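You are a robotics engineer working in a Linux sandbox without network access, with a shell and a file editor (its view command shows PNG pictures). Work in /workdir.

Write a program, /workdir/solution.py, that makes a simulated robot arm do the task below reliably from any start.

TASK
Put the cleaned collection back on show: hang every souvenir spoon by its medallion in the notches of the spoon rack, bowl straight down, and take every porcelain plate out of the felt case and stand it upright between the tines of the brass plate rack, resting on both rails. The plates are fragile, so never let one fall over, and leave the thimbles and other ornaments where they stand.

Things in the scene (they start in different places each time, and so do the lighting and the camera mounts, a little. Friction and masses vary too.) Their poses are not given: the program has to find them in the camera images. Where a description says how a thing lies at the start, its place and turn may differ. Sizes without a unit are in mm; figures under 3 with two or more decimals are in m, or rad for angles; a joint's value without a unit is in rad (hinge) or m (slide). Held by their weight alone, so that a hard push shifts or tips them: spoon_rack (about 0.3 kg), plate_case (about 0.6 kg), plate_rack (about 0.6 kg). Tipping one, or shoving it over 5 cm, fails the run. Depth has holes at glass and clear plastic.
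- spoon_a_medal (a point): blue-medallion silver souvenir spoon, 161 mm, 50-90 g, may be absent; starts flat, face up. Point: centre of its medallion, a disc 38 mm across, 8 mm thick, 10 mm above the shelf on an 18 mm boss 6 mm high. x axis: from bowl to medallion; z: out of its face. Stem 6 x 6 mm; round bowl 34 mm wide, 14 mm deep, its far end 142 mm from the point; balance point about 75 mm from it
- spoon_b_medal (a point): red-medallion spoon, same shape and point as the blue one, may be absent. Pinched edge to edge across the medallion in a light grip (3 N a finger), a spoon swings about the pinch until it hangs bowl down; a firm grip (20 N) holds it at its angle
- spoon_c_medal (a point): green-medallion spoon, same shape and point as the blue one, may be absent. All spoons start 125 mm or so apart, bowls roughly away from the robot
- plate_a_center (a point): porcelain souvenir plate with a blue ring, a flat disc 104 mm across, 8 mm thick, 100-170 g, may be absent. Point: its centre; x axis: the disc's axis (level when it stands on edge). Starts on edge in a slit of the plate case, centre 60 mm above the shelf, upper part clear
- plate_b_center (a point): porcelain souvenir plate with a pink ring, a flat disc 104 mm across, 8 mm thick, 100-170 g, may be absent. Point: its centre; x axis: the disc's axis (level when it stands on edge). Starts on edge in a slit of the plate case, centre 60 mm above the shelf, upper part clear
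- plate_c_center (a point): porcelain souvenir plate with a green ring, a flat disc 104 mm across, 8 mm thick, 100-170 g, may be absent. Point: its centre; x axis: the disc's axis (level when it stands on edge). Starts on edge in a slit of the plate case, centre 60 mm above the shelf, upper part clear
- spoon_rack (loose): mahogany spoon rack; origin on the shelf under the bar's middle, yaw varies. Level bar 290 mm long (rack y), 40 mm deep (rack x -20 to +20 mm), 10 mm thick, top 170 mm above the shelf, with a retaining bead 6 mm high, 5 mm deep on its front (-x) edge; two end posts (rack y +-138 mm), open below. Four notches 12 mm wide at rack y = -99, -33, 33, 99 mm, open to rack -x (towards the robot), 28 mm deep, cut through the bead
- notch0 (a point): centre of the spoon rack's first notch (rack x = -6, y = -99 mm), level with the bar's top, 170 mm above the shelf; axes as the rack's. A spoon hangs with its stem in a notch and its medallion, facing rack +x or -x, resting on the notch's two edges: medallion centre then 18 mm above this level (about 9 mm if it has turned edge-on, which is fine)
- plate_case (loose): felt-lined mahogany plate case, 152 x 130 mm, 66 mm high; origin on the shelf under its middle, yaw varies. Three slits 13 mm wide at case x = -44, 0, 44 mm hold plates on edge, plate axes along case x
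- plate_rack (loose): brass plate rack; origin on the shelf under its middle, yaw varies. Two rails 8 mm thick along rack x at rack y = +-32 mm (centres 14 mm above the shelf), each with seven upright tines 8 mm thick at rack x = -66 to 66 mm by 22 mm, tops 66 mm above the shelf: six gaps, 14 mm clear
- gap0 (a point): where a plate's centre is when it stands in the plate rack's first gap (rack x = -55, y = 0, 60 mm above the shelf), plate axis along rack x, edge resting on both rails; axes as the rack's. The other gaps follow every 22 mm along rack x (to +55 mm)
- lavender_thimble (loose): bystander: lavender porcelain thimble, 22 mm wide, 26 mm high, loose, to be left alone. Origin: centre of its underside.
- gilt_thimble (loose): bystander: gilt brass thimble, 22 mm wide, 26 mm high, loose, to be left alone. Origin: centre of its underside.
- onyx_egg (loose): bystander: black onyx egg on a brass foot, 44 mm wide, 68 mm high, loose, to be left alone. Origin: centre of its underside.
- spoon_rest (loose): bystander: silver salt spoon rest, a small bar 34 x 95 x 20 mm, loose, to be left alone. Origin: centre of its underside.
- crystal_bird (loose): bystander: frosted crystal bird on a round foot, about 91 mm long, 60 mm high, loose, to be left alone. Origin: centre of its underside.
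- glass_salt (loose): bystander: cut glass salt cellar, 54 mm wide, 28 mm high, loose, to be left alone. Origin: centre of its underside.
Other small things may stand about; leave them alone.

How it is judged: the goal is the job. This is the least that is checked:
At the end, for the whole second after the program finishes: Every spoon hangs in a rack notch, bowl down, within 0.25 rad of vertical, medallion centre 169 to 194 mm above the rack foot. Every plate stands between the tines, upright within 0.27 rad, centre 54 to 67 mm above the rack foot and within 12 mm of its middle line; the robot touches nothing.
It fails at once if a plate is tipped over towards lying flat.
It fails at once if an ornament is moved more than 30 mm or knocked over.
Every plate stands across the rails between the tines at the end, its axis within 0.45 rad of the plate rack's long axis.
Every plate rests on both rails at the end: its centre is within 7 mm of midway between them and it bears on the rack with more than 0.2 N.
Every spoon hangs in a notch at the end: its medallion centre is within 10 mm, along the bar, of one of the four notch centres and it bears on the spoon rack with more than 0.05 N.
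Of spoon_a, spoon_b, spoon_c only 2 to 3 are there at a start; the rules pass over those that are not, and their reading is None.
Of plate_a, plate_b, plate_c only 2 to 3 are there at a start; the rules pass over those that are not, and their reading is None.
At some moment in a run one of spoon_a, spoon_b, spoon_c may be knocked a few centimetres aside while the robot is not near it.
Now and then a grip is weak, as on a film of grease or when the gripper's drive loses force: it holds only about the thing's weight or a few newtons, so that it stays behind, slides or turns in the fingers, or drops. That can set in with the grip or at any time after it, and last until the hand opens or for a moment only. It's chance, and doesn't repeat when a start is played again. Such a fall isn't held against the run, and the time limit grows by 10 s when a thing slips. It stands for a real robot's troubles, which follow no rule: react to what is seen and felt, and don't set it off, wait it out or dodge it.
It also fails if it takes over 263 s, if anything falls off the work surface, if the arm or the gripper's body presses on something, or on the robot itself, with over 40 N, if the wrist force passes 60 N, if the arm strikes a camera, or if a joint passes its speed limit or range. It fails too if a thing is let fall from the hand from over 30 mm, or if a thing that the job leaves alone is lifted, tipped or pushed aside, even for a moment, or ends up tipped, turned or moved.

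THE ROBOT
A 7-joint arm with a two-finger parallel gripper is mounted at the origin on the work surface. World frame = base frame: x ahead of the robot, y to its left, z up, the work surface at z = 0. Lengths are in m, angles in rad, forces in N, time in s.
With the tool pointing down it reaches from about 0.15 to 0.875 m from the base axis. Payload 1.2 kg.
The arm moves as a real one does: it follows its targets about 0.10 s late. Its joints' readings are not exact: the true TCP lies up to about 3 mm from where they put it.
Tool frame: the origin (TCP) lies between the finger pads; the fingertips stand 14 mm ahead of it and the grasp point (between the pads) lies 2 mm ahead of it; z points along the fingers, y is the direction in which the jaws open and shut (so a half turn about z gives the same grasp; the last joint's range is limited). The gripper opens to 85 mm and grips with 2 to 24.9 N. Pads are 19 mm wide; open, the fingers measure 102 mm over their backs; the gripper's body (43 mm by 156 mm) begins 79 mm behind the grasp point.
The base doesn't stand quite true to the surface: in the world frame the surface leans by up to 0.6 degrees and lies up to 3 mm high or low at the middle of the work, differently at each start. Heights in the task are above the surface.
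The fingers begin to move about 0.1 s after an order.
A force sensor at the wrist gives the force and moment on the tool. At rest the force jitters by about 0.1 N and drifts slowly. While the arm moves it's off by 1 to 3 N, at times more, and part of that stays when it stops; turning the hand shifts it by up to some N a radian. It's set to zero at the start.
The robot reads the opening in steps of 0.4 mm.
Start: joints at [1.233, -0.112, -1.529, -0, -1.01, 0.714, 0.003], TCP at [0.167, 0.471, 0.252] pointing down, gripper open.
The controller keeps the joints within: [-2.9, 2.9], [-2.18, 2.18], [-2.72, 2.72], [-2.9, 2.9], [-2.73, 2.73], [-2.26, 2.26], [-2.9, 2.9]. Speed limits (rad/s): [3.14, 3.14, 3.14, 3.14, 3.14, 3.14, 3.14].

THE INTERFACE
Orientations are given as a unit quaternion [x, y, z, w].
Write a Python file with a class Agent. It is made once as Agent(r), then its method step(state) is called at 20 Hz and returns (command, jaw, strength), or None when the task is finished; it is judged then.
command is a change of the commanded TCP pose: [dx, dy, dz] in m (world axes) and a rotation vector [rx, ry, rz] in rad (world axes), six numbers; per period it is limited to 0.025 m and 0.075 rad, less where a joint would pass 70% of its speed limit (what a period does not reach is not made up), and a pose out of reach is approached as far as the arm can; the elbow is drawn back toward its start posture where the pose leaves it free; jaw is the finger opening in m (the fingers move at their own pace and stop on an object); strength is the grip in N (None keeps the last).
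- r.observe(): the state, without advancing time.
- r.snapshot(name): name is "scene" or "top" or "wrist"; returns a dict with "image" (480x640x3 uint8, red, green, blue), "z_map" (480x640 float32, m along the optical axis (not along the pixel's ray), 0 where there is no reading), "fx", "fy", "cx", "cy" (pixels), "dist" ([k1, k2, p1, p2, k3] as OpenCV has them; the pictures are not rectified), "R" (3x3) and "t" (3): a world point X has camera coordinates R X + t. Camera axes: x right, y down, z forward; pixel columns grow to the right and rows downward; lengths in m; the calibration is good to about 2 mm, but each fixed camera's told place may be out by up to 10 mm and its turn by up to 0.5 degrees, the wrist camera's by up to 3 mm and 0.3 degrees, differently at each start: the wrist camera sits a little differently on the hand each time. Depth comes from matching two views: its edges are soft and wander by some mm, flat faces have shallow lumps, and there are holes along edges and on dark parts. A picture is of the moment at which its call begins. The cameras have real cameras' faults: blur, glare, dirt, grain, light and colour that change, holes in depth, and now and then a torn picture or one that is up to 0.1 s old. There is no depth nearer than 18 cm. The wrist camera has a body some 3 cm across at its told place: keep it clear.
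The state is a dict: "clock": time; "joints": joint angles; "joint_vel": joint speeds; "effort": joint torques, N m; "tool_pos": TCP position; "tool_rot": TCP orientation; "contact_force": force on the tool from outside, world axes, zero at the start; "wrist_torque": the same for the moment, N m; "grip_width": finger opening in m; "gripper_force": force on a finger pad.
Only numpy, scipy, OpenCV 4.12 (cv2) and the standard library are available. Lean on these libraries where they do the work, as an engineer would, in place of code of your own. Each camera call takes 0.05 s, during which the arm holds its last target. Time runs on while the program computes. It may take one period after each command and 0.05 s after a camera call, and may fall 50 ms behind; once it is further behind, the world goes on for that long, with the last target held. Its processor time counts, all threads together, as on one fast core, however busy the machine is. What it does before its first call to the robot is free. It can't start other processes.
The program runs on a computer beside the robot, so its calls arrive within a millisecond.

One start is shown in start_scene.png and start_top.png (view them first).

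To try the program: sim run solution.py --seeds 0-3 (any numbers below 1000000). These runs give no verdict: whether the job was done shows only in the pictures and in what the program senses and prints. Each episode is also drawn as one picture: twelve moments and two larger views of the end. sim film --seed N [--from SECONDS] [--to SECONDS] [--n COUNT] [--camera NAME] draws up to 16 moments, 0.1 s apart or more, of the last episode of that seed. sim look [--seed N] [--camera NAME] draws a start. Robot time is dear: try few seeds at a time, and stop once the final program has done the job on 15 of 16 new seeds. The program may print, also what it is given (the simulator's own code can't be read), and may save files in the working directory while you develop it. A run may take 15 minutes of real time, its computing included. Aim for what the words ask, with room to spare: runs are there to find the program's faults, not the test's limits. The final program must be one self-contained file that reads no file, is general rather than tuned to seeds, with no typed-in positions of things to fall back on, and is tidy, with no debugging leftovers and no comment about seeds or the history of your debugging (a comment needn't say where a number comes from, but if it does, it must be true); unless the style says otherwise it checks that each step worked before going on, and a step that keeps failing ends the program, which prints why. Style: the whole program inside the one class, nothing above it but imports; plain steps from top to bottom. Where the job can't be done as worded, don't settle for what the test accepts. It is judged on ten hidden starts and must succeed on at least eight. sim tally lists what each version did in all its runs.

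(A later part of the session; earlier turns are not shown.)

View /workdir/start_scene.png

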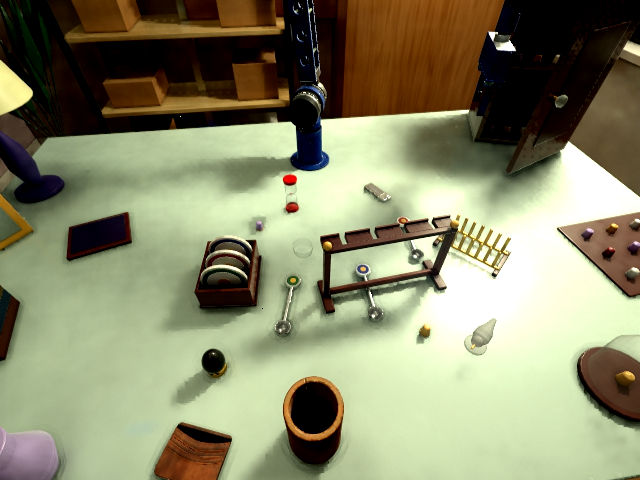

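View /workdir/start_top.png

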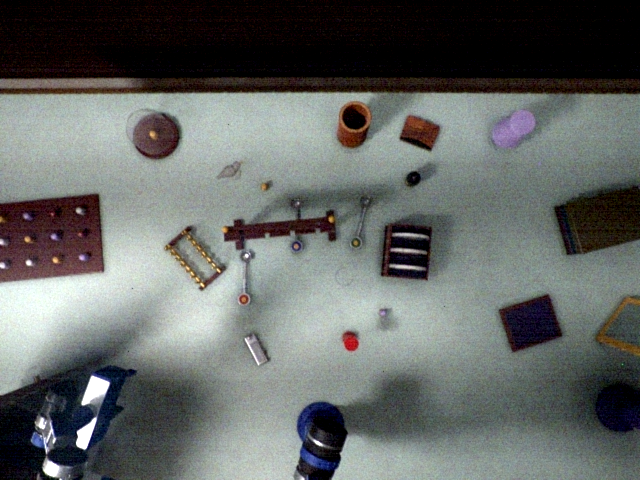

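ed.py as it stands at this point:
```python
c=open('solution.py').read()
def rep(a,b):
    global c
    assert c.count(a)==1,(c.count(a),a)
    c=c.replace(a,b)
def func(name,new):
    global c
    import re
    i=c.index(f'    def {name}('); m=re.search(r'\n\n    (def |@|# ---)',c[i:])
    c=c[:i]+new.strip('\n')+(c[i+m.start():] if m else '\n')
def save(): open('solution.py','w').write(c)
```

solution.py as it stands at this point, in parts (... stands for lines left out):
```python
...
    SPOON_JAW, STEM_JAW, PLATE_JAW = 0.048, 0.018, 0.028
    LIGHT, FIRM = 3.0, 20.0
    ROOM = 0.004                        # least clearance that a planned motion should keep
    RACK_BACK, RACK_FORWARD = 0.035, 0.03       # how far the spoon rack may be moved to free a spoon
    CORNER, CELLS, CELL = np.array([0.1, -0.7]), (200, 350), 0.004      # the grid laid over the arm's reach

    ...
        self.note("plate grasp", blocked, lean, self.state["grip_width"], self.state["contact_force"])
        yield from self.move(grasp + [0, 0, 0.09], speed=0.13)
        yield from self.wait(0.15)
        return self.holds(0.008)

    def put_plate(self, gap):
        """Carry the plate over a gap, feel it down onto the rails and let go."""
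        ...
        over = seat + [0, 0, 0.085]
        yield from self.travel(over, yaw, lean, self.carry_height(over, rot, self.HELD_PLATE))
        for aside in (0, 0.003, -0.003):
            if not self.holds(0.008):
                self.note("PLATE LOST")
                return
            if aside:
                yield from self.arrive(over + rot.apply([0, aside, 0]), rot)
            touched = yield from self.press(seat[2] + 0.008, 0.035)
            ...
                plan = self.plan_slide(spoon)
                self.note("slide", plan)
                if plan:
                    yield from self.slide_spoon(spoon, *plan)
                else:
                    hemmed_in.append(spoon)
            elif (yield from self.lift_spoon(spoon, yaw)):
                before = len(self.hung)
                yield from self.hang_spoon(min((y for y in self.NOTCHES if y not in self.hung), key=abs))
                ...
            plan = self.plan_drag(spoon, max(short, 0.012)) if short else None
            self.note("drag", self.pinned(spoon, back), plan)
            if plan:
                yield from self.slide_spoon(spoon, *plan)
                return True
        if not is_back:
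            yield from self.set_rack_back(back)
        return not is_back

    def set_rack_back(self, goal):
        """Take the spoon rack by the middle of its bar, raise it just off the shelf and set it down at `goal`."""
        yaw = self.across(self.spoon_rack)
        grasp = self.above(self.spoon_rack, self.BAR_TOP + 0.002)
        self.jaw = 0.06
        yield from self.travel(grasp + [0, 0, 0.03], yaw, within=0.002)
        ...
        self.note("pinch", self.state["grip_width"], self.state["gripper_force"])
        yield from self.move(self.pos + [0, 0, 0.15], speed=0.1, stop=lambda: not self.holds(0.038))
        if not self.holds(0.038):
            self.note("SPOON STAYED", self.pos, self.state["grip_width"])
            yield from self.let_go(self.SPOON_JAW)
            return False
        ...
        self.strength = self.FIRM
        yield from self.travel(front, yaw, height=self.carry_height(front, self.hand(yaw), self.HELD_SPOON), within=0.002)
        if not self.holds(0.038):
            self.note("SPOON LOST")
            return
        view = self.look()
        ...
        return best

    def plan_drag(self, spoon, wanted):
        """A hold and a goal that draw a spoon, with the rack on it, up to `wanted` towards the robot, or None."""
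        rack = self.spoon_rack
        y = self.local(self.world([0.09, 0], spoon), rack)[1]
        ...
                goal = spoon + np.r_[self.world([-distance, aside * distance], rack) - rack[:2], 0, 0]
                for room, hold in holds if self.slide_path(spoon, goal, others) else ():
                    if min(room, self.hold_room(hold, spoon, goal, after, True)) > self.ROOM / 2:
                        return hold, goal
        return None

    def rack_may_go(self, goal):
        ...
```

```bash
cd /workdir; python3 - <<'E'
from ed import *
rep('''            if plan:
                yield from self.slide_spoon(spoon, *plan)
                return True
''','''            if plan:
                hold, goal, swung = plan
                yield from self.slide_spoon(spoon, hold, goal)
                self.spoon_rack = swung
                return True
''')
rep("return hold, goal\n","return hold, goal, swung\n")
rep('''"""A hold and a goal that draw a spoon, with the rack on it, up to `wanted` towards the robot, or None."""''','''"""How to draw a pinned spoon up to `wanted` towards the robot: (hold, goal, the rack's pose then), or None."""''')
rep("0.035, 0.03       #","0.035, 0.035      #")
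save()
E
cp solution.py noted.py; python3 - <<'E'
from ed import *
import ed,re
rep('self.note("PLATE LOST")','print("A plate was lost on the way to the rack.")')
rep('self.note("SPOON LOST")','print("A spoon was lost on the way to the rack.")')
rep('self.note("SPOON STAYED", self.pos, self.state["grip_width"])','print("A spoon slipped out as it was lifted.")')
ed.c=re.sub(r'\n *self\.note\(.*','',ed.c)
rep('''        return self.holds(0.008)
''','''        if not self.holds(0.008):
            print("A plate stayed behind in the case.")
        return self.holds(0.008)
''')
rep('''        yaw = self.across(self.spoon_rack)
''','''        print("The spoon rack stands on a spoon: setting it back.")
        yaw = self.across(self.spoon_rack)
''')
save()
E
cat solution.py | head -420; awk 'length>120' solution.py
```

```bash
cd /workdir; tail -n +421 solution.py
```

```text
import cv2
import numpy as np
from scipy import ndimage
from scipy.optimize import least_squares
from scipy.spatial.transform import Rotation


class Agent:
    """Stands the plates in the plate rack, then hangs the spoons in the spoon rack.

    The job is one generator, run(), which yields a TCP step per period.
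    A "pose" of a thing on the shelf is (x, y, yaw). A spoon's pose is its medallion's
    centre and the direction to its bowl. Points are (x, y, height above the shelf).
    """

    OPEN = 0.085
    TRAVEL = 0.25                       # TCP height at which the empty hand clears everything
    NOTCHES = (-0.099, -0.033, 0.033, 0.099)
    SLITS = (-0.044, 0.0, 0.044)
    GAPS = (-0.055, -0.033, -0.011, 0.011, 0.033, 0.055)
    BAR_TOP = 0.170
    PLATE_CENTRE = 0.060
    PLATE_GRIP = 0.029                  # from a held plate's centre back to the TCP
    SPOON_JAW, STEM_JAW, PLATE_JAW = 0.048, 0.018, 0.028
    LIGHT, FIRM = 3.0, 20.0
    ROOM = 0.004                        # least clearance that a planned motion should keep
    RACK_BACK, RACK_FORWARD = 0.035, 0.035      # how far the spoon rack may be moved to free a spoon
    CORNER, CELLS, CELL = np.array([0.1, -0.7]), (200, 350), 0.004      # the grid laid over the arm's reach

    # Solids are rows of: centre, half sizes, radius added in x and y.
    SPOON = np.array([[0, 0, -0.003, 0, 0, 0.007, 0.019],
                      [0.06, 0, 0, 0.05, 0.003, 0.003, 0],
                      [0.125, 0, -0.003, 0, 0, 0.007, 0.017]])
    SPOON_RACK = np.array([[0, 0, 0.168, 0.02, 0.145, 0.008, 0],            # bar
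                           [0.014, 0, 0.021, 0.005, 0.13, 0.009, 0],        # low rail
                           [0.012, 0.138, 0.094, 0.008, 0.008, 0.094, 0],   # posts
                           [0.012, -0.138, 0.094, 0.008, 0.008, 0.094, 0],
                           [0.012, 0.138, 0.008, 0.045, 0.01, 0.004, 0],    # feet
                           [0.012, -0.138, 0.008, 0.045, 0.01, 0.004, 0]])
    HELD_SPOON = np.array([[0, 0, 0.08, 0, 0, 0.075, 0.025]])
    HELD_PLATE = np.array([[0, 0, 0.04, 0.052, 0.004, 0.063, 0]])

    def __init__(self, r):
        self.r = r
        self.jaw, self.strength = self.OPEN, self.FIRM
        self.camera = None
        self.spoons, self.hung, self.stood = [], [], []
        self.job = self.run()

    def step(self, state):
        self.state = state
        try:
            return next(self.job), self.jaw, self.strength
        except StopIteration:
            print(f"Done: {len(self.stood)} plates stand and {len(self.hung)} spoons hang.")
        except RuntimeError as why:
            print(f"Stopped: {why}.")
        return None

    # ------------------------------------------------------------------ the job

    def run(self):
        self.pos, self.rot = self.tool()
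        yield from self.survey()
        spoons = np.clip(len(self.spoons), 2, 3)
        yield from self.hang_spoons()
        plates = yield from self.stand_plates()
        yield from self.check_spoon_rack()
        if len(self.hung) < 3:          # one may have been missed, or hemmed in by the plates in the case
            yield from self.survey()
            yield from self.hang_spoons()
            if self.spoons:
                raise RuntimeError("a spoon lies where the hand cannot get at it without pushing something")
        if len(self.hung) < spoons:
            raise RuntimeError("a spoon is neither flat on the shelf nor in a notch")
        if len(self.stood) < plates:
            raise RuntimeError("a plate is neither in the case nor in the plate rack")

    def survey(self):
        """Look the shelf over and find the spoons and all that is in the way."""
        self.jaw = self.OPEN
        shots = []
        for radius, bearing in ((0.42, 0.75), (0.28, 0.25), (0.28, -0.3), (0.44, -0.6), (0.62, -0.2), (0.62, 0.3)):
            spot = [radius * np.cos(bearing), radius * np.sin(bearing), 0.37]
            yield from self.travel(spot, bearing, 0.3, within=0.005)
            shots.append((self.r.snapshot("wrist"), self.rot))
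        pictures = [shot for shot, _ in shots]
        first = self.camera is None
        if first:
            self.calibrate(pictures)
        views = [self.view(*shot) for shot in shots]
        points = np.vstack([view["points"][::2] for view in views])
        below = np.array([view["below"] for view in views])
        self.slope = np.linalg.lstsq(np.c_[below[:, :2], np.ones(len(below))], below[:, 2], rcond=None)[0][:2]
        if first:
            self.find_spoon_rack(points)
            self.spoon_rack_start = self.spoon_rack
            self.case = self.find_fixture("plate case", points, self.case_model, 0.04, 0.12, 0.11)
            self.plate_rack = self.find_fixture("plate rack", points, self.tines_model, 0.04, 0.075, 0.095)
        self.spoons = self.find_spoons(points, self.CORNER, (267, 467))
        self.ornaments = self.find_ornaments(points, pictures)

    # ------------------------------------------------------------------ plates

    def stand_plates(self):
        """Move the plates, one by one, from the case to every other gap of the plate rack. Returns how many there were."""
        room = {x: self.plan_plate_reach(self.world([x, 0], self.plate_rack), self.plate_rack)[0] for x in self.GAPS}
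        gaps = max(self.GAPS[0::2], self.GAPS[1::2], key=lambda row: min(room[x] for x in row))
        yield from self.check_plate_rack(gaps)
        total, failures = None, 0
        while total is None or len(self.stood) < total:
            view = yield from self.look_from(self.case, self.TRAVEL, self.across(self.case))
            self.fit_case(view)
            plates = self.find_plates(view, self.case, self.SLITS)
            total = total or max(len(plates), 2)
            if not plates:
                break
            before = len(self.stood)
            if (yield from self.take_plate(next(iter(plates.values())))):
                yield from self.put_plate(next(x for x in gaps if x not in self.stood))
                yield from self.check_plate_rack(gaps)
            failures = 0 if len(self.stood) > before else failures + 1
            if failures == 3:
                raise RuntimeError("three tries in a row did not get a plate into the rack")
        emptied = self.case_model(self.local(self.ornaments, self.case), 0.01) > 0.1
        self.ornaments[emptied, 2] = np.minimum(self.ornaments[emptied, 2], 0.067)
        return total

    def take_plate(self, xy):
        """Pinch a plate's faces and lift it clear of the case. Returns whether it came along."""
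        yaw = self.across(self.case)
        _, lean = self.plan_plate_reach(xy, self.case)
        rot = self.hand(yaw, lean)
        grasp = self.above(xy, self.PLATE_CENTRE) - rot.apply([0, 0, self.PLATE_GRIP])
        self.jaw = self.PLATE_JAW
        yield from self.travel(grasp + [0, 0, 0.045], yaw, lean, within=0.002)
        blocked = yield from self.press(grasp[2], 0.04)
        if not blocked:
            yield from self.grip(0.0, 6.0)
            self.strength = self.FIRM
            yield from self.wait(0.15)
        yield from self.move(grasp + [0, 0, 0.09], speed=0.13)
        yield from self.wait(0.15)
        if not self.holds(0.008):
            print("A plate stayed behind in the case.")
        return self.holds(0.008)

    def put_plate(self, gap):
        """Carry the plate over a gap, feel it down onto the rails and let go."""
        yaw = self.across(self.plate_rack)
        xy = self.world([gap, 0], self.plate_rack)
        _, lean = self.plan_plate_reach(xy, self.plate_rack)
        rot = self.hand(yaw, lean)
        seat = np.r_[xy, self.plate_rack_foot + self.PLATE_CENTRE] - rot.apply([0, 0, self.PLATE_GRIP])
        over = seat + [0, 0, 0.085]
        yield from self.travel(over, yaw, lean, self.carry_height(over, rot, self.HELD_PLATE))
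        for aside in (0, 0.003, -0.003):
            if not self.holds(0.008):
                print("A plate was lost on the way to the rack.")
                return
            if aside:
                yield from self.arrive(over + rot.apply([0, aside, 0]), rot)
            touched = yield from self.press(seat[2] + 0.008, 0.035)
            touched = touched or (yield from self.press(seat[2] - 0.008, 0.012))
            if self.pos[2] < seat[2] + 0.037:       # it may have slid in the fingers; on the tines it stops higher
                break
        else:
            raise RuntimeError("the plate does not go down between the tines")
        yield from self.let_go(self.PLATE_JAW)
        yield from self.move(over, speed=0.12)

    def check_plate_rack(self, gaps):
        """Measure the plate rack from close by and see which of `gaps` hold a plate."""
        yaw = self.across(self.plate_rack)
        low = np.r_[self.plate_rack[:2] - self.hand(yaw).apply(self.camera)[:2], 0.19]
        free = self.clearance(self.hand_solids(self.OPEN), [(low, self.hand(yaw))], self.obstacles()) > 0.025
        view = yield from self.look_from(self.plate_rack, low[2] if free else self.TRAVEL, yaw)
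        self.stood = list(self.find_plates(view, self.plate_rack, gaps))
        self.fit_plate_rack(view)
        self.plate_rack_foot = self.above(self.plate_rack, 0)[2]

    def across(self, pose):
        """The hand's yaw that puts the jaws along a pose's x axis."""
        return self.nearest(pose[2] + np.pi / 2, self.bearing(pose) - 1.0, np.pi)

    # ------------------------------------------------------------------ spoons

    def hang_spoons(self):
        """Hang the spoons that can be got at. One that cannot be lifted where it lies is first got clear."""
        tries, hemmed_in = 0, []
        while len(self.hung) < 3:
            waiting = [s for s in self.spoons if all(self.apart(s, other) > 0.012 for other in hemmed_in)]
            if not waiting:
                return
            tries += 1
            if tries > 10:
                raise RuntimeError("ten moves in a row did not get a spoon into the rack")
            spoon = max(waiting, key=lambda s: (self.pinned(s, self.spoon_rack), self.plan_lift(s, self.obstacles(s))[0]))
            spoon = yield from self.look_at_spoon(spoon)
            if spoon is None:
                yield from self.survey()
                continue
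            room, yaw = self.plan_lift(spoon, self.obstacles(spoon))
            if self.pinned(spoon, self.spoon_rack):
                if not (yield from self.unpin()):
                    hemmed_in.append(spoon)
            elif room < self.ROOM:
                plan = self.plan_slide(spoon)
                if plan:
                    yield from self.slide_spoon(spoon, *plan)
                else:
                    hemmed_in.append(spoon)
            elif (yield from self.lift_spoon(spoon, yaw)):
                before = len(self.hung)
                yield from self.hang_spoon(min((y for y in self.NOTCHES if y not in self.hung), key=abs))
                yield from self.check_spoon_rack()
                if len(self.hung) > before:
                    tries, hemmed_in = 0, []
                else:
                    yield from self.survey()

    def pinned(self, spoon, rack):
        """How far the rack must go back for its low rail to be well off a spoon; 0 if it does not stand on it."""
        x, y = self.local(self.ends(spoon), rack).T
        under = x.min() - 0.018 < 0.019 and x.max() + 0.018 > 0.009 and np.abs(y).min() < 0.138
        return x.max() + 0.017 if under else 0.0

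    def unpin(self):
        """Take one step to get the spoon rack off the spoons it stands on. Returns False if there is none.

        The rack rides along on a spoon that is pulled, so the spoon cannot be drawn out. Instead the
        rack is lifted and set a little way back; where that falls short, the spoon is drawn forward first.
        """
        start = self.spoon_rack_start
        spoons = [spoon for spoon in self.spoons if self.pinned(spoon, self.spoon_rack)]
        wanted = min(max(self.pinned(spoon, start) for spoon in spoons), self.RACK_BACK)
        places = (np.r_[self.world([distance, 0], start), start[2]] for distance in np.linspace(wanted, 0, 6))
        back = next((place for place in places if self.rack_may_go(place)), self.spoon_rack)
        ends = [[0, -0.1], [0, 0.1]]
        is_back = np.abs(self.world(ends, back) - self.world(ends, self.spoon_rack)).max() < 0.006
        if is_back:
            back = self.spoon_rack
        for spoon in sorted(spoons, key=lambda s: self.pinned(s, back)):
            short = self.pinned(spoon, back)
            plan = self.plan_drag(spoon, max(short, 0.012)) if short else None
            if plan:
                hold, goal, swung = plan
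                yield from self.slide_spoon(spoon, hold, goal)
                self.spoon_rack = swung
                return True
        if not is_back:
            yield from self.set_rack_back(back)
        return not is_back

    def set_rack_back(self, goal):
        """Take the spoon rack by the middle of its bar, raise it just off the shelf and set it down at `goal`."""
        print("The spoon rack stands on a spoon: setting it back.")
        yaw = self.across(self.spoon_rack)
        grasp = self.above(self.spoon_rack, self.BAR_TOP + 0.002)
        self.jaw = 0.06
        yield from self.travel(grasp + [0, 0, 0.03], yaw, within=0.002)
        if not (yield from self.press(grasp[2], 0.04)):
            yield from self.grip(0.0, 24.0)
        if self.holds(0.04):
            yield from self.arrive(grasp + [0, 0, 0.007], self.rot, within=0.002)
            over = np.r_[goal[:2], self.pos[2]]
            yield from self.arrive(over, self.hand(yaw + goal[2] - self.spoon_rack[2]), 0.06, 0.002)
            yield from self.press(grasp[2] - 0.005, 0.012, 4.0)
        yield from self.let_go(0.054)
        yield from self.move(self.pos + [0, 0, 0.03], speed=0.1)

    def look_at_spoon(self, spoon):
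        """Find a spoon, and its neighbours, afresh. Returns None if it is no longer about there."""
        ends = self.ends(spoon)
        x, y = self.local(ends, self.spoon_rack).T
        under = x.max() > -0.04 and np.abs(y).min() < 0.17
        eye = [min(x.min() - 0.025, -0.13) if under else x.min() - 0.025, y.mean()]
        self.jaw = self.OPEN
        views = [(yield from self.look_from(self.world(eye, self.spoon_rack), 0.28, self.spoon_rack[2], 0.3))]
        if under:
            behind = self.world([0.1, 0.2 * y.mean()], self.spoon_rack)
            views.append((yield from self.look_from(behind, 0.32, self.spoon_rack[2])))
            self.find_spoon_rack(views[-1]["points"])
            self.fit_spoon_rack(views[-1])
        seen = self.find_spoons(np.vstack([view["points"] for view in views]), ends.mean(axis=0) - 0.21, (140, 140))
        others = [other for other in self.spoons if other is not spoon]
        seen = [s for s in seen if all(self.apart(s, other) > 0.012 for other in others)]
        found = min(seen, key=lambda s: self.apart(s, spoon), default=None)
        for moved in seen:
            if moved is not found:
                others.sort(key=lambda other: self.apart(other, moved))
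                was_known = others and self.apart(others[0], moved) < 0.11
                others = [moved] + (others[1:] if was_known else others)
        self.spoons = others if found is None else others + [found]
        return found

    def ends(self, spoon):
        """Where a spoon's medallion and bowl are."""
        return self.world([[0, 0], [0.125, 0]], spoon)

    def apart(self, spoon, other):
        return np.linalg.norm(self.ends(spoon) - self.ends(other), axis=1).mean()

    def reach_shelf(self, xy, yaw, lean, opening):
        """Feel the open fingers down to the shelf at `xy` and ease off. Returns whether they got there."""
        rot = self.hand(yaw, lean)
        touch = self.above(xy, 0) + self.touching(yaw, lean)
        self.jaw = opening
        yield from self.travel(touch - rot.apply([0, 0, 0.05]), yaw, lean, within=0.002)
        yield from self.arrive(touch + [0, 0, 0.02 if lean == 0 else 0.007], rot, 0.1)
        blocked = lean == 0 and (yield from self.press(touch[2] + 0.006, 0.025))
        touched = not blocked and (yield from self.press(touch[2] - 0.006, 0.01))
        yield from self.move(self.pos + [0, 0, 0.002])
        yield from self.wait(0.15)
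        if not touched:
            yield from self.move(touch - rot.apply([0, 0, 0.05]))
        return touched

    def slide_spoon(self, spoon, hold, goal):
        """Take a spoon by `hold`, which is (how far down the stem, hand yaw, lean), and slide it to `goal`."""
        along, yaw, lean = hold
        opening, width = (self.STEM_JAW, 0.006) if along else (self.SPOON_JAW, 0.038)
        start, end = self.world([along, 0], spoon), self.world([along, 0], goal)
        if not (yield from self.reach_shelf(start, yaw, lean, opening)):
            return
        yield from self.grip(0.0, 10.0)
        way = np.r_[end - start, self.slope @ (end - start) + 0.001]
        rot = self.hand(yaw + goal[2] - spoon[2], lean)
        if not (yield from self.move(self.pos + way, rot, 0.06, lambda: not self.holds(width))):
            self.spoons = [goal if s is spoon else s for s in self.spoons]
        yield from self.wait(0.2)
        yield from self.let_go(opening)
        yield from self.move(self.pos - self.rot.apply([0, 0, 0.05]), speed=0.1)

    def lift_spoon(self, spoon, yaw):
        """Pinch the medallion lightly and rise, so that the spoon swings bowl down. Returns whether it came along."""
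        if not (yield from self.reach_shelf(spoon[:2], yaw, 0, self.SPOON_JAW)):
            return False
        self.pinch = np.array([0, 0, 0.0165 - spoon[3]])
        yield from self.grip(0.0, self.LIGHT)
        yield from self.move(self.pos + [0, 0, 0.15], speed=0.1, stop=lambda: not self.holds(0.038))
        if not self.holds(0.038):
            print("A spoon slipped out as it was lifted.")
            yield from self.let_go(self.SPOON_JAW)
            return False
        self.spoons = [s for s in self.spoons if s is not spoon]
        return True

    def hang_spoon(self, notch):
        """Measure the notch and the held spoon in one view, pass the stem into the notch and set the medallion down."""
        yaw = self.spoon_rack[2]
        front = self.above(self.world([-0.065, notch], self.spoon_rack), 0.24)
        self.strength = self.FIRM
        yield from self.travel(front, yaw, height=self.carry_height(front, self.hand(yaw), self.HELD_SPOON), within=0.002)
        if not self.holds(0.038):
            print("A spoon was lost on the way to the rack.")
            return
        view = self.look()
        self.fit_spoon_rack(view)
        bar_top = self.measure_bar_top(view, notch)
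        hang = self.measure_hang(view)
        rot = self.hand(self.spoon_rack[2])
        rot = Rotation.align_vectors([[0, 0, -1]], [rot.apply(hang)])[0] * rot

        def medallion_at(x, height):
            return np.r_[self.world([x, notch], self.spoon_rack), bar_top + height] - rot.apply(self.pinch)

        yield from self.arrive(medallion_at(-0.04, 0.034), rot, 0.1)
        self.strength = self.LIGHT
        yield from self.arrive(medallion_at(-0.004, 0.034), rot, 0.04)
        seat = medallion_at(-0.004, 0.018)
        touched = yield from self.press(seat[2] - 0.003, 0.012, 1.2)
        yield from self.let_go(0.044)
        yield from self.move(self.pos + [0, 0, 0.04], speed=0.08)

    def check_spoon_rack(self):
        """See which notches hold a medallion."""
        self.jaw = self.OPEN
        view = yield from self.look_from(self.spoon_rack, 0.3, self.spoon_rack[2])
        self.fit_spoon_rack(view)
        points = view["points"]
        tops = self.local(points[np.abs(points[:, 2] - 0.2) < 0.012], self.spoon_rack)
        counts = [np.all(np.abs(tops - [-0.005, y]) < 0.018, axis=1).sum() for y in self.NOTCHES]
        self.hung = [y for y, count in zip(self.NOTCHES, counts) if count > 60]

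    # ------------------------------------------------------------------ planning

    def plan_plate_reach(self, xy, holder):
        """The least lean about a plate's axis that keeps the hand well off the spoon rack, as (room, lean)."""
        options = []
        for lean in (0, 0.25, -0.25, 0.5, -0.5):
            rot = self.hand(self.across(holder), lean)
            grasp = np.r_[xy, self.PLATE_CENTRE] - rot.apply([0, 0, self.PLATE_GRIP])
            path = [(grasp + [0, 0, up], rot) for up in (0, 0.04, 0.08, 0.12)]
            solids = np.vstack([self.hand_solids(self.PLATE_JAW), self.HELD_PLATE])
            room = self.clearance(solids, path, self.spoon_rack_points(self.spoon_rack))
            options.append((min(room, 0.01), lean))
        return max(options, key=lambda option: option[0])

    def carry_height(self, goal, rot, load):
        """The lowest TCP height at which the hand and its load pass everything on the way to `goal`."""
        turn = (rot * self.rot.inv()).as_rotvec()
        solids, obstacles = np.vstack([self.hand_solids(0.04), load]), self.obstacles()
        for height in np.arange(goal[2], 0.4, 0.02):
            path = [(np.r_[(self.pos + share * (goal - self.pos))[:2], height],
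                     Rotation.from_rotvec(share * turn) * self.rot) for share in np.linspace(0, 1, 40)]
            if self.clearance(solids, path, obstacles) > 0.012:
                break
        return height

    def hand_yaws(self, spoon):
        """The yaws, within the last joint's range, that put the jaws across a spoon."""
        bearing = self.bearing(spoon)
        yaws = (self.nearest(spoon[2], bearing), self.nearest(spoon[2] + np.pi, bearing))
        return sorted((yaw for yaw in yaws if abs(yaw - bearing) < 2.3), key=lambda yaw: abs(yaw - bearing))

    @staticmethod
    def touching(yaw, lean):
        """Where the TCP is, from a spot on the shelf, when the fingertips touch down around that spot."""
        back = 0.005 * np.sin(lean)
        """Move the plates, one by one, from the case to every other gap of the plate rack. Returns how many there were."""
            spoon = max(waiting, key=lambda s: (self.pinned(s, self.spoon_rack), self.plan_lift(s, self.obstacles(s))[0]))
        yield from self.travel(front, yaw, height=self.carry_height(front, self.hand(yaw), self.HELD_SPOON), within=0.002)
```

```text
        return np.array([-back * np.cos(yaw), -back * np.sin(yaw), 0.014 * np.cos(lean) + 0.0095 * abs(np.sin(lean))])

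    def plan_lift(self, spoon, obstacles):
        """The clearance for pinching a spoon from straight above and lifting it, as (room, hand yaw)."""
        swing = [(np.r_[spoon[:2], 0.01 + 0.135 * np.sin(tilt)], Rotation.from_euler("ZY", [spoon[2], tilt]))
                 for tilt in np.linspace(0, np.pi / 2, 12)]
        swing_room = self.clearance(self.SPOON, swing, obstacles)
        options = []
        for yaw in self.hand_yaws(spoon):
            rot = self.hand(yaw)
            path = [(np.r_[spoon[:2], 0.014 + up], rot) for up in np.arange(0, 0.2, 0.025)]
            room = self.clearance(self.hand_solids(self.SPOON_JAW), path, obstacles)
            options.append((min(room, swing_room, 0.015), yaw))
        return max(options, key=lambda option: option[0])

    def hold_room(self, hold, spoon, pose, obstacles, with_way_in):
        """The hand's clearance when it has brought a spoon to `pose`; if asked, on its way in or out as well."""
        along, yaw, lean = hold
        yaw += pose[2] - spoon[2]
        rot = self.hand(yaw, lean)
        touch = np.r_[self.world([along, 0], pose), 0] + self.touching(yaw, lean)
        wrist = touch - rot.apply([0, 0, 0.29])
        if np.hypot(*wrist[:2]) < 0.2 or abs(yaw - self.bearing(wrist)) > 2.6:
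            return 0.0
        stations = [(0, 0)] + with_way_in * [(0.025, 0), *((0.05, up) for up in np.arange(0, 0.2, 0.03))]
        path = [(touch - rot.apply([0, 0, back]) + [0, 0, up], rot) for back, up in stations]
        return self.clearance(self.hand_solids(self.STEM_JAW if along else self.SPOON_JAW), path, obstacles)

    def plan_holds(self, spoon, obstacles):
        """The best few ways to take hold of a lying spoon, as (room, hold), the roomiest first."""
        best = []
        for along, skew in ((0, 0), (0.07, 0), (0, 0.35), (0, -0.35), (0.04, 0), (0.092, 0), (0, 0.7), (0, -0.7)):
            holds = [(along, yaw + skew, lean) for lean in (0, 0.3, -0.3, 0.55, -0.55, 0.75, 0.95)
                     for yaw in self.hand_yaws(spoon)]
            rooms = [min(self.hold_room(hold, spoon, spoon, obstacles, True), 2 * self.ROOM) for hold in holds]
            best.append((max(rooms), holds[np.argmax(rooms)]))
        return sorted((option for option in best if option[0] > 0), key=lambda option: -option[0])[:4]

    def slide_path(self, spoon, goal, obstacles):
        """The poses on the way to `goal`, or None unless the spoon keeps or gains distance from all things."""
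        def room(pose):
            return self.clearance(self.SPOON, [(np.r_[pose[:2], 0.01], Rotation.from_euler("Z", pose[2]))], obstacles)

        length = np.linalg.norm(goal[:2] - spoon[:2]) + 0.125 * abs(goal[2] - spoon[2])
        shares = np.linspace(0, 1, 6 + int(length / 0.012)) ** 1.5
        wanted = np.minimum(room(spoon) - 0.0005 + 0.15 * length * shares, 0.007)
        poses = [spoon + share * (goal - spoon) for share in shares]
        return poses if all(room(pose) >= least for pose, least in zip(poses, wanted)) else None

    def plan_slide(self, spoon):
        """A hold on a spoon and the nearest pose from which it can be lifted, or None."""
        obstacles = self.obstacles(spoon)
        obstacles = obstacles[np.linalg.norm(obstacles[:, :2] - spoon[:2], axis=1) < 0.45]
        low = obstacles[obstacles[:, 2] < 0.03]
        holds = self.plan_holds(spoon, obstacles)
        if not holds:
            return None
        steps = (0, 0.025, -0.025, 0.05, -0.05, 0.08, -0.08, 0.11, -0.11, 0.15, -0.15)
        shifts = [np.array([dx, dy, turn, 0]) for dx in steps for dy in steps for turn in (0, 0.35, -0.35) if dx or dy]
        best_room, best = 0.0, None
        for shift in sorted(shifts, key=lambda s: np.hypot(s[0], s[1]) + 0.1 * abs(s[2])):
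            goal = spoon + shift
            poses = 0.28 < np.hypot(*goal[:2]) < 0.78 and self.slide_path(spoon, goal, low)
            if not poses or self.plan_lift(goal, obstacles)[0] < 0.011:
                continue
            for room, hold in holds:
                for pose in reversed(poses):
                    if room > best_room:
                        room = min(room, self.hold_room(hold, spoon, pose, obstacles, pose is poses[-1]))
                if room > best_room:
                    best_room, best = room, (hold, goal)
                if best_room >= min(self.ROOM, holds[0][0]):
                    return best
        return best

    def plan_drag(self, spoon, wanted):
        """How to draw a pinned spoon up to `wanted` towards the robot: (hold, goal, the rack's pose then), or None."""
        rack = self.spoon_rack
        y = self.local(self.world([0.09, 0], spoon), rack)[1]
        allowed = self.local(self.world([0, y], rack), self.spoon_rack_start)[0] + self.RACK_FORWARD
        if allowed < min(wanted, 0.012):
            return None
        others = self.obstacles(spoon, with_rack=False)
        holds = self.plan_holds(spoon, self.obstacles(spoon))
        far_foot = np.array([0.012, -np.copysign(0.12, y)])
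        for distance in np.arange(min(wanted, allowed), 0.007, -0.01):
            turn = distance / (y - far_foot[1])
            swung = np.r_[self.world(-far_foot, np.r_[self.world(far_foot, rack), rack[2] + turn]), rack[2] + turn]
            if not self.rack_may_go(swung):
                continue
            after = np.vstack([others, self.spoon_rack_points(swung)])
            for aside in (0, 0.4, -0.4):
                goal = spoon + np.r_[self.world([-distance, aside * distance], rack) - rack[:2], 0, 0]
                for room, hold in holds if self.slide_path(spoon, goal, others) else ():
                    if min(room, self.hold_room(hold, spoon, goal, after, True)) > self.ROOM / 2:
                        return hold, goal, swung
        return None

    def rack_may_go(self, goal):
        """Whether the spoon rack stays clear of the ornaments on its way to `goal`."""
        poses = np.linspace(self.spoon_rack, goal, 8)
        path = [(np.r_[pose[:2], 0], Rotation.from_euler("Z", pose[2])) for pose in poses]
        now = self.clearance(self.SPOON_RACK, path[:1], self.ornaments)
        return self.clearance(self.SPOON_RACK, path[1:], self.ornaments) > np.clip(now - 0.001, 0, 0.008)

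    def hand_solids(self, opening):
        """The fingers, and with a margin the gripper's body, the wrist and the camera, in the tool's axes."""
        fingers = [[0, side * (opening / 2 + half), z, 0.01, half, length, 0] for side in (1, -1)
                   for half, z, length in ((0.0045, 0.001, 0.013), (0.007, -0.018, 0.006), (0.009, -0.047, 0.023))]
        return np.array(fingers + [[0, 0, -0.115, 0.028, 0.084, 0.05, 0],
                                   [0, 0, -0.25, 0, 0, 0.09, 0.045],
                                   [*self.camera, 0.025, 0.025, 0.025, 0]])

    @staticmethod
    def clearance(solids, path, points):
        """The least distance, up to 3 cm, from `points` to solids put at each (position, rotation) of `path`."""
        extent = solids[:, 3:6] + solids[:, 6:] + 0.03
        low, high = (solids[:, :3] - extent).min(axis=0), (solids[:, :3] + extent).max(axis=0)
        least = 0.03
        for pos, rot in path:
            near = (points - pos) @ rot.as_matrix()
            near = near[np.all((near > low) & (near < high), axis=1)]
            beyond = np.maximum(np.abs(near[:, None] - solids[:, :3]) - solids[:, 3:6], 0)
            sideways = np.hypot(beyond[..., 0], beyond[..., 1]) - solids[:, 6]
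            distance = np.where(beyond[..., 2] > 0, np.hypot(np.maximum(sideways, 0), beyond[..., 2]), sideways)
            least = distance.min(initial=least)
            if least <= 0:
                break
        return least

    def obstacles(self, but=None, with_rack=True):
        """Points on everything known to be on the shelf, leaving out the spoon `but`."""
        parts = [self.ornaments, self.spoon_rack_points(self.spoon_rack)] if with_rack else [self.ornaments]
        parts += [self.block(self.plate_rack, (0, y, 0.038), (0.07, 0.004, 0.028)) for y in (-0.032, 0.032)]
        parts += [self.block(self.plate_rack, (x, 0, 0.09), (0.008, 0.045, 0.022)) for x in self.stood]
        turn = np.linspace(0, 2 * np.pi, 24, endpoint=False)
        circle = np.c_[np.cos(turn), np.sin(turn)]
        outline = np.vstack([0.019 * circle, 0.017 * circle + [0.125, 0]])
        for spoon in self.spoons:
            if spoon is not but:
                parts.append(np.c_[self.world(outline, spoon), np.full(len(outline), 0.012)])
                parts.append(self.block(spoon, (0.06, 0, 0.012), (0.06, 0.003, 0)))
        return np.vstack(parts)

    def spoon_rack_points(self, pose):
        blocks = [(solid[:3], solid[3:6]) for solid in self.SPOON_RACK]
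        blocks += [((-0.005, y, 0.127), (0.008, 0.019, 0.081)) for y in self.hung]
        return np.vstack([self.block(pose, *block) for block in blocks])

    def block(self, pose, centre, half):
        """Points through a box given in a pose's axes."""
        axes = [np.linspace(c - h, c + h, 1 + int(np.ceil(h / 0.004))) for c, h in zip(centre, half)]
        grid = np.stack(np.meshgrid(*axes), axis=-1).reshape(-1, 3)
        return np.c_[self.world(grid, pose), grid[:, 2]]

    # ------------------------------------------------------------------ moving

    @staticmethod
    def hand(yaw, lean=0.0):
        """Fingers down, camera on the side `yaw` points to; `lean` swings the fingers that way."""
        return Rotation.from_euler("ZY", [yaw, np.pi - lean])

    def move(self, pos, rot=None, speed=0.3, stop=None):
        """Move smoothly along a straight line. Returns True if stop() ended it early."""
        start, start_rot = self.pos, self.rot
        way = np.asarray(pos) - start
        turn = np.zeros(3) if rot is None else (rot * start_rot.inv()).as_rotvec()
        length, angle = np.linalg.norm(way), np.linalg.norm(turn)
        duration = max(1.5 * length / speed, np.sqrt(5 * length), 1.3 * angle, np.sqrt(1.5 * angle), 0.1)
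        phase = 0.0
        while phase < 1:
            if stop and stop():
                return True
            pace = np.clip(2.0 - np.abs(self.state["joint_vel"]).max() / 1.2, 0.3, 1.0)
            phase = min(1.0, phase + pace * 0.05 / duration)
            share = phase * phase * (3 - 2 * phase)
            pos, rot = start + share * way, Rotation.from_rotvec(share * turn) * start_rot
            delta = np.r_[pos - self.pos, (rot * self.rot.inv()).as_rotvec()]
            self.pos, self.rot = pos, rot
            yield delta
        return False

    def wait(self, seconds):
        for _ in range(round(seconds / 0.05)):
            yield np.zeros(6)

    def arrive(self, pos, rot, speed=0.3, within=0.0007):
        """Move through free space and wait until the arm is there and still; make up any lasting shortfall."""
        for _ in range(3):
            yield from self.move(pos, rot, speed)
            trail = []
            for _ in range(60):
                yield np.zeros(6)
                now, now_rot = self.tool()
                trail.append(now)
                there = np.linalg.norm(now - pos) < within and (now_rot * rot.inv()).magnitude() < 0.006 + 3 * within
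                if there and len(trail) > 3 and np.linalg.norm(now - trail[-4]) < 0.0003 + 0.1 * within:
                    return
            self.pos, self.rot = self.tool()
        if np.linalg.norm(self.pos - pos) > 0.002 + within:
            raise RuntimeError(f"the arm does not reach {np.round(pos, 3)}")

    def travel(self, pos, yaw, lean=0.0, height=TRAVEL, within=0.0007):
        """Go up to `height`, across and down to `pos`, turning within the last joint's range."""
        speed = 0.45
        if self.pos[2] < height - 0.005:
            yield from self.move([*self.pos[:2], height], speed=speed)
        over = np.array([*pos[:2], max(pos[2], height)])
        side = self.rot.apply([0, 1, 0])
        now = self.nearest(np.arctan2(-side[0], side[1]), self.bearing(self.pos))
        yaw = self.nearest(yaw, self.bearing(pos))
        if abs(yaw - now) > 2.8:
            yield from self.move((self.pos + over) / 2, self.hand((yaw + now) / 2), speed)
        if over[2] > pos[2] + 0.005:
            yield from self.arrive(over, self.hand(yaw, lean), speed, 0.006)
        yield from self.arrive(np.asarray(pos), self.hand(yaw, lean), speed, within)

    def grip(self, width, strength):
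        """Order the fingers, wait until they have stopped and return the opening."""
        self.jaw, self.strength = width, strength
        yield from self.wait(0.25)
        for _ in range(20):
            before = self.state["grip_width"]
            yield from self.wait(0.15)
            if abs(self.state["grip_width"] - before) < 0.0005:
                break
        return self.state["grip_width"]

    def let_go(self, opening):
        """Open the fingers, slowly at first."""
        self.jaw, self.strength = self.state["grip_width"], self.LIGHT
        for _ in range(6):
            self.jaw = min(self.jaw + 0.0015, opening)
            yield np.zeros(6)
        yield from self.grip(opening, self.FIRM)

    def holds(self, width):
        return abs(self.state["grip_width"] - width) < 0.003

    def press(self, floor, speed, force=2.5):
        """Go straight down, to the height `floor` at most, until something pushes back. Returns whether it did."""
        forces = [self.state["contact_force"][2]]
        waited = 0
        while waited < 4:
            drop = np.clip(self.pos[2] - floor, 0, speed * 0.05 * min(1, len(forces) / 3))
            waited += drop < 1e-6
            self.pos = self.pos - [0, 0, drop]
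            yield np.array([0, 0, -drop, 0, 0, 0])
            forces.append(self.state["contact_force"][2])
            if forces[-1] > np.median(forces[-30:-1]) + force:
                back = self.state["tool_pos"][2] - self.pos[2]
                self.pos = self.pos + [0, 0, back]
                yield np.array([0, 0, back, 0, 0, 0])
                return True
        return False

    def tool(self):
        return np.array(self.state["tool_pos"]), Rotation.from_quat(self.state["tool_rot"])

    # ------------------------------------------------------------------ seeing

    def calibrate(self, shots):
        """Find how the wrist camera really sits, from the open fingers' outline in the depth maps."""
        shot, state = shots[-1], self.r.observe()
        to_tool = Rotation.from_quat(state["tool_rot"]).as_matrix().T
        told = to_tool @ (-np.transpose(shot["R"]) @ shot["t"] - state["tool_pos"])
        pixels = np.mgrid[:480, :640][::-1].reshape(2, -1).T
        self.rays = self.unproject(shot, pixels).reshape(480, 640, 3).astype(np.float32)
        blind = np.mean([s["z_map"] == 0 for s in shots], axis=0) > 0.9
        self.fingers = ndimage.binary_opening(blind, np.ones((3, 3)))
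< truncated lines 271-316 >
...ond=None)[0]
        self.plane = plane
        cloud[..., 2] -= cloud[..., :2] @ plane[:2] + plane[2]
        return {"points": cloud[good], "cloud": cloud, "good": good, "rays": rays, "eye": eye,
                "below": self.above(eye, 0)}

    def look(self):
        return self.view(self.r.snapshot("wrist"), self.rot)

    def look_from(self, xy, height, yaw, lean=0.0):
        """Put the camera over `xy` with the TCP at `height`, and take a view."""
        offset = self.hand(yaw, lean).apply(self.camera)
        yield from self.travel([*(xy[:2] - offset[:2]), height], yaw, lean, within=0.005)
        return self.look()

    def above(self, xy, height):
        """The world point at `height` over the shelf as last seen."""
        return np.array([*xy[:2], self.plane @ [*xy[:2], 1] + height])

    @staticmethod
    def chart(points, values, corner, shape, cell):
        """Mean of `values` on a grid; also which cells have a reading."""
        index = np.floor((points[:, :2] - corner) / cell + 0.5).astype(int)
        inside = np.all((index >= 0) & (index < shape), axis=1)
        flat = np.ravel_multi_index(index[inside].T, shape)
        count = np.bincount(flat, minlength=shape[0] * shape[1])
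        total = np.bincount(flat, values[inside], shape[0] * shape[1])
        return np.float32(total / np.maximum(count, 1)).reshape(shape), (count > 0).reshape(shape)

    def search(self, chart, corner, cell, model, reach, yaws, count=1):
        """Slide and turn `model` over a chart. Returns the best (score, pose)s; 1 is a perfect match."""
        n = int(reach / cell)
        grid = np.moveaxis(np.mgrid[-n:n + 1, -n:n + 1], 0, -1) * cell
        chart = np.pad(chart, n)
        scores = []
        for yaw in yaws:
            template = np.float32(model(self.local(grid, (0, 0, yaw))))
            surround = cv2.dilate(np.float32(template > 0.2), np.ones((5, 5), np.uint8))
            gain = (2 * cv2.matchTemplate(chart, template, cv2.TM_CCORR)
                    - cv2.matchTemplate(chart ** 2, surround, cv2.TM_CCORR))
            scores.append(gain / np.sum(template ** 2))
        best, which = np.max(scores, axis=0), np.argmax(scores, axis=0)
        found = []
        for _ in range(count):
            i, j = np.unravel_index(np.argmax(best), best.shape)
            found.append((float(best[i, j]), np.r_[corner + cell * np.array([i, j]), yaws[which[i, j]]]))
            cv2.circle(best, (int(j), int(i)), int(0.025 / cell), -1.0, -1)
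        return found

    def refine(self, pose, xy, values, model, reach):
        """Adjust a pose until model(xy) matches `values`; `reach` bounds the thing in its own axes."""
        near = np.all(np.abs(self.local(xy, pose)) < reach, axis=1)
        every = max(1, near.sum() // 12000)
        xy, values = xy[near][::every], values[near][::every]
        if len(xy) < 200:
            raise RuntimeError(f"the camera has no depth around {np.round(pose[:2], 3)}")
        for soft in (0.003, 0.001):
            pose = least_squares(lambda p: model(self.local(xy, p), soft) - values, pose,
                                 x_scale=[0.001, 0.001, 0.01], max_nfev=12, ftol=1e-4).x
        return pose

    def find_fixture(self, name, points, model, low, high, reach):
        """The pose at which `model` best matches the points between two heights."""
        band = points[(points[:, 2] > low) & (points[:, 2] < high)]
        chart, _ = self.chart(band, np.ones(len(band)), self.CORNER, self.CELLS, self.CELL)
        (score, pose), = self.search(chart, self.CORNER, self.CELL, model, reach, np.radians(np.arange(-90, 90, 4)))
        if score < 0.15:
            raise RuntimeError(f"the {name} is not to be seen")
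        return self.refine(pose, band[:, :2], np.ones(len(band)), model, reach)

    def find_spoon_rack(self, points):
        self.spoon_rack = self.find_fixture("spoon rack", points, self.bar_model, 0.155, 0.21, 0.16)

    def fit_outline(self, view, pose, model, top, lowest, reach):
        """Refine the pose of a thing with a flat top, from which pixels lie on it and which pass it by."""
        cloud, rays, eye = view["cloud"][~self.fingers], view["rays"][~self.fingers], view["eye"]
        on = view["good"][~self.fingers] & (cloud[:, 2] > lowest)
        passing = eye[:2] + rays[:, :2] * (self.above(pose, top)[2] - eye[2]) / rays[:, 2:]
        return self.refine(pose, np.where(on[:, None], cloud[:, :2], passing), on * 1.0, model, reach)

    def fit_spoon_rack(self, view):
        self.spoon_rack = self.fit_outline(view, self.spoon_rack, self.bar_model, 0.168, 0.155, (0.035, 0.16))

    def fit_case(self, view):
        self.case = self.fit_outline(view, self.case, self.case_model, 0.066, 0.04, (0.09, 0.08))

    def fit_plate_rack(self, view):
        """Refine the plate rack's pose from the tops of its tines."""
        points = view["points"]
        tops = points[np.abs(points[:, 2] - 0.063) < 0.007]
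        along = self.local(tops, self.plate_rack)[:, :1]
        tops = tops[np.all(np.abs(along - self.stood) > 0.022, axis=1)]
        if len(self.stood) > 1:
            return
        for band in (0.011, 0.007):
            near = tops[np.linalg.norm(self.from_tine(self.local(tops, self.plate_rack)), axis=1) < band]
            if len(near) < 100:
                raise RuntimeError("the plate rack's tines are not where they were")
            self.plate_rack = least_squares(lambda p: self.from_tine(self.local(near, p)).ravel(),
                                            self.plate_rack, x_scale=[0.001, 0.001, 0.01]).x

    def find_plates(self, view, holder, places):
        """The plates standing right down at `places` along a holder's x axis, as {place: xy of the centre}."""
        points = view["points"]
        rims = points[(points[:, 2] > 0.088) & (points[:, 2] < 0.14)]
        xy = self.local(rims, holder)
        plates = {}
        for x in places:
            mine = np.all(np.abs(xy - [x, 0]) < (0.018, 0.055), axis=1)
            if mine.sum() > 150 and abs(np.percentile(rims[mine, 2], 90) - 0.112) < 0.007:
                y = np.percentile(xy[mine, 1], [2, 98]).mean()
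                plates[x] = self.world([x, np.clip(y, -0.003, 0.003)], holder)
        return plates

    def measure_bar_top(self, view, notch):
        """The world height of the bar's top beside a notch."""
        points = view["points"]
        beside = np.all(np.abs(self.local(points, self.spoon_rack) - [0.003, notch]) < (0.012, 0.028), axis=1)
        heights = points[beside & (np.abs(points[:, 2] - self.BAR_TOP) < 0.008), 2]
        if len(heights) < 100:
            raise RuntimeError("the spoon rack's bar is not where it was")
        return self.above(self.world([0, notch], self.spoon_rack), np.median(heights))[2]

    def measure_hang(self, view):
        """The direction, in the tool's axes, in which the held spoon hangs from the pinch."""
        points = view["points"]
        points = points[(points[:, 2] > 0.075) & (self.local(points, self.spoon_rack)[:, 0] < -0.028)]
        points = points + np.outer(points[:, :2] @ self.plane[:2] + self.plane[2], [0, 0, 1])
        pos, rot = self.tool()
        arms = rot.inv().apply(points - pos) - self.pinch
        stem = arms[(np.abs(arms[:, 2] - 0.075) < 0.025) & np.all(np.abs(arms[:, :2]) < (0.05, 0.02), axis=1)]
        if len(stem) < 50:
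            return np.array([0, 0, 1.0])
        stem[:, 0] += 0.003
        return np.median(stem / np.linalg.norm(stem, axis=1, keepdims=True), axis=0)

    def find_ornaments(self, points, shots):
        """Points on all that stands on the shelf, apart from the spoons and their rack."""
        corner, shape, cell = self.CORNER, self.CELLS, self.CELL
        x, y = np.abs(self.local(points, self.spoon_rack) - [0.015, 0]).T
        rack = (y < 0.16) & ((x < 0.025) | ((x < 0.065) & ((points[:, 2] > 0.072) | (y > 0.12))))
        points = points[~rack]
        for spoon in self.spoons:
            own = self.face_up_model(self.local(points, spoon), 0.004) > 0.07
            points = points[~own | (points[:, 2] > 0.019)]
        raised = points[:, 2] > 0.008
        share, _ = self.chart(points, raised, corner, shape, cell)
        heights, _ = self.chart(points[raised], points[raised, 2], corner, shape, cell)
        solid = ndimage.binary_opening(share > 0.5, np.ones((2, 2)))
        heights = ndimage.maximum_filter(heights * solid, 5) * ndimage.binary_dilation(solid)

        # Glass has no depth: it is where most views have a hole at the same spot.
        cells = np.moveaxis(np.indices(shape), 0, -1).reshape(-1, 2) * cell + corner
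        spots = np.c_[cells, np.full(len(cells), 0.014)]
        hidden = ndimage.maximum_filter(self.fingers, (9, 41))
        holes, views = np.zeros(len(spots)), np.zeros(len(spots))
        for shot in shots:
            u, v = np.clip(self.project(shot, spots), 0, (639, 479)).round().astype(int).T
            depth = shot["z_map"][v, u]
            in_view = (u % 639 > 0) & (v % 479 > 0) & ~hidden[v, u]
            holes += in_view & (depth == 0)
            views += in_view & ((depth == 0) | (depth > spots @ shot["R"][2] + shot["t"][2] - 0.03))
        glass = (holes >= np.maximum(0.6 * views, 2)).reshape(shape) & ~solid
        labels, _ = ndimage.label(ndimage.binary_opening(glass, np.ones((2, 2))))
        for label in 1 + np.flatnonzero(np.bincount(labels.ravel())[1:] > 40):
            blob = labels == label
            thick = ndimage.binary_erosion(blob, np.ones((6, 6))).any()
            heights[blob] = 0.06 if thick else 0.028        # the bird, or the salt cellar's rim

        heights = heights.ravel()
        tops = np.c_[cells, heights][heights > 0]
        return np.vstack([tops, np.minimum(tops, [np.inf, np.inf, 0.01])[tops[:, 2] > 0.014]])

    def find_spoons(self, points, corner, shape):
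        """The spoons lying in a region, face up or down, as (x, y, yaw, height of the medallion's centre)."""
        low = points[points[:, 2] < 0.024]
        relief = np.clip(low[:, 2] / 0.014, 0, 1.3)
        chart, _ = self.chart(low, relief, corner, shape, 0.003)
        raised = np.float32(ndimage.maximum_filter(chart, 3) > 0.18)
        axis = np.outer(np.linspace(-0.078, 0.078, 30), [1, 0])
        matches = []
        yaws = np.radians(np.arange(0, 180, 5))
        for score, middle in self.search(chart, corner, 0.003, self.dumbbell_model, 0.096, yaws, 16):
            along = ndimage.map_coordinates(raised, ((self.world(axis, middle) - corner) / 0.003).T, order=0)
            if score < 0.35 or along.mean() < 0.65 or np.hypot(*middle[:2]) > 0.85:
                continue
            near = np.all(np.abs(self.local(low, middle)) < (0.095, 0.028), axis=1)
            every = max(1, near.sum() // 3000)
            misfit, spoon = self.fit_spoon(middle, low[near][::every, :2], relief[near][::every])
            if misfit < 0.42:
                matches.append((misfit, spoon))
        spoons, taken = [], np.empty((0, 2))
        for _, spoon in sorted(matches, key=lambda match: match[0]):
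            if np.all(np.linalg.norm(taken[:, None] - self.ends(spoon), axis=2) > 0.022):
                spoons.append(spoon)
                taken = np.vstack([taken, self.ends(spoon)])
        return spoons

    def fit_spoon(self, middle, xy, relief):
        """Fit a spoon either way round and either way up. Returns the best (misfit, spoon)."""
        fits = []
        for end in (0, 1):
            start = np.r_[self.world([(2 * end - 1) * 0.0625, 0], middle), middle[2] + end * np.pi]
            for model, height, weight in ((self.face_up_model, 0.010, 1.0), (self.face_down_model, 0.004, 1.5)):
                pose = self.refine(start, xy, relief, model, 0.2)
                expected = model(self.local(xy, pose))
                close = model(self.local(xy, pose), 0.004) > 0.05
                misfit = np.sum((expected - relief)[close] ** 2) / np.sum(expected ** 2)
                fits.append((weight * misfit, np.r_[pose, height]))
        return min(fits, key=lambda fit: fit[0])

    # ------------------------------------------------------------------ shapes, seen from above

    @staticmethod
    def patch(xy, centre, half, radius, soft):
        """1 inside a rectangle grown by `radius`, fading to 0 across its edge."""
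        beyond = np.abs(xy - centre) - half
        a, b = beyond[..., 0], beyond[..., 1]
        distance = np.hypot(np.maximum(a, 0), np.maximum(b, 0)) + np.minimum(np.maximum(a, b), 0) - radius
        return 0.5 - 0.5 * np.tanh(distance / soft)

    def bar_model(self, xy, soft=0.002):
        notches = sum(self.patch(xy, (-0.02, y), (0.028, 0.006), 0, soft) for y in self.NOTCHES)
        return self.patch(xy, 0, (0.02, 0.145), 0, soft) * (1 - notches)

    def case_model(self, xy, soft=0.002):
        return self.patch(xy, 0, (0.076, 0.06), 0, soft)

    @staticmethod
    def from_tine(xy):
        tine_x = np.clip(np.round(xy[..., 0] / 0.022), -3, 3) * 0.022
        return xy - np.stack([tine_x, np.copysign(0.032, xy[..., 1])], axis=-1)

    def tines_model(self, xy, soft=0.002):
        return self.patch(self.from_tine(xy), 0, 0, 0.006, soft)

    def dumbbell_model(self, xy, soft=0.003):
        """A spoon about its middle, either way round."""
        ends = self.patch(np.abs(xy), (0.0625, 0), 0, 0.018, soft)
        return np.maximum(0.7 * ends, 0.6 * self.patch(xy, 0, (0.06, 0.004), 0, soft))

    def face_up_model(self, xy, soft=0.001):
        """A spoon's relief, as a share of its 14 mm."""
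        soft += 0.002
        bowl = 0.75 * self.patch(xy, (0.125, 0), 0, 0.0175, soft) - 0.5 * self.patch(xy, (0.125, 0), 0, 0.01, 0.004)
        stem = 0.75 * self.patch(xy, (0.06, 0), (0.05, 0.004), 0, soft)
        return np.maximum(np.maximum(bowl, stem), self.patch(xy, 0, 0, 0.019, soft))

    def face_down_model(self, xy, soft=0.001):
        soft += 0.002
        medallion = 0.57 * self.patch(xy, 0, 0, 0.019, soft) + 0.43 * self.patch(xy, 0, 0, 0.009, soft)
        stem = 0.45 * self.patch(xy, (0.06, 0), (0.05, 0.004), 0, soft)
        return np.maximum(np.maximum(medallion, stem), self.patch(xy, (0.125, 0), 0, 0.015, soft + 0.002))

    # ------------------------------------------------------------------ plane geometry

    @staticmethod
    def local(points, pose):
        """The x and y of `points` in a pose's axes."""
        c, s = np.cos(pose[2]), np.sin(pose[2])
        return (np.asarray(points)[..., :2] - pose[:2]) @ np.array([[c, -s], [s, c]])

    @staticmethod
    def world(xy, pose):
        c, s = np.cos(pose[2]), np.sin(pose[2])
        return np.asarray(xy)[..., :2] @ np.array([[c, s], [-s, c]]) + pose[:2]

    @staticmethod
    def bearing(xy):
        return np.arctan2(xy[1], xy[0])

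    @staticmethod
    def nearest(angle, to, period=2 * np.pi):
        """The angle equal to `angle`, give or take whole periods, that is nearest `to`."""
        return to + (angle - to + period / 2) % period - period / 2
```

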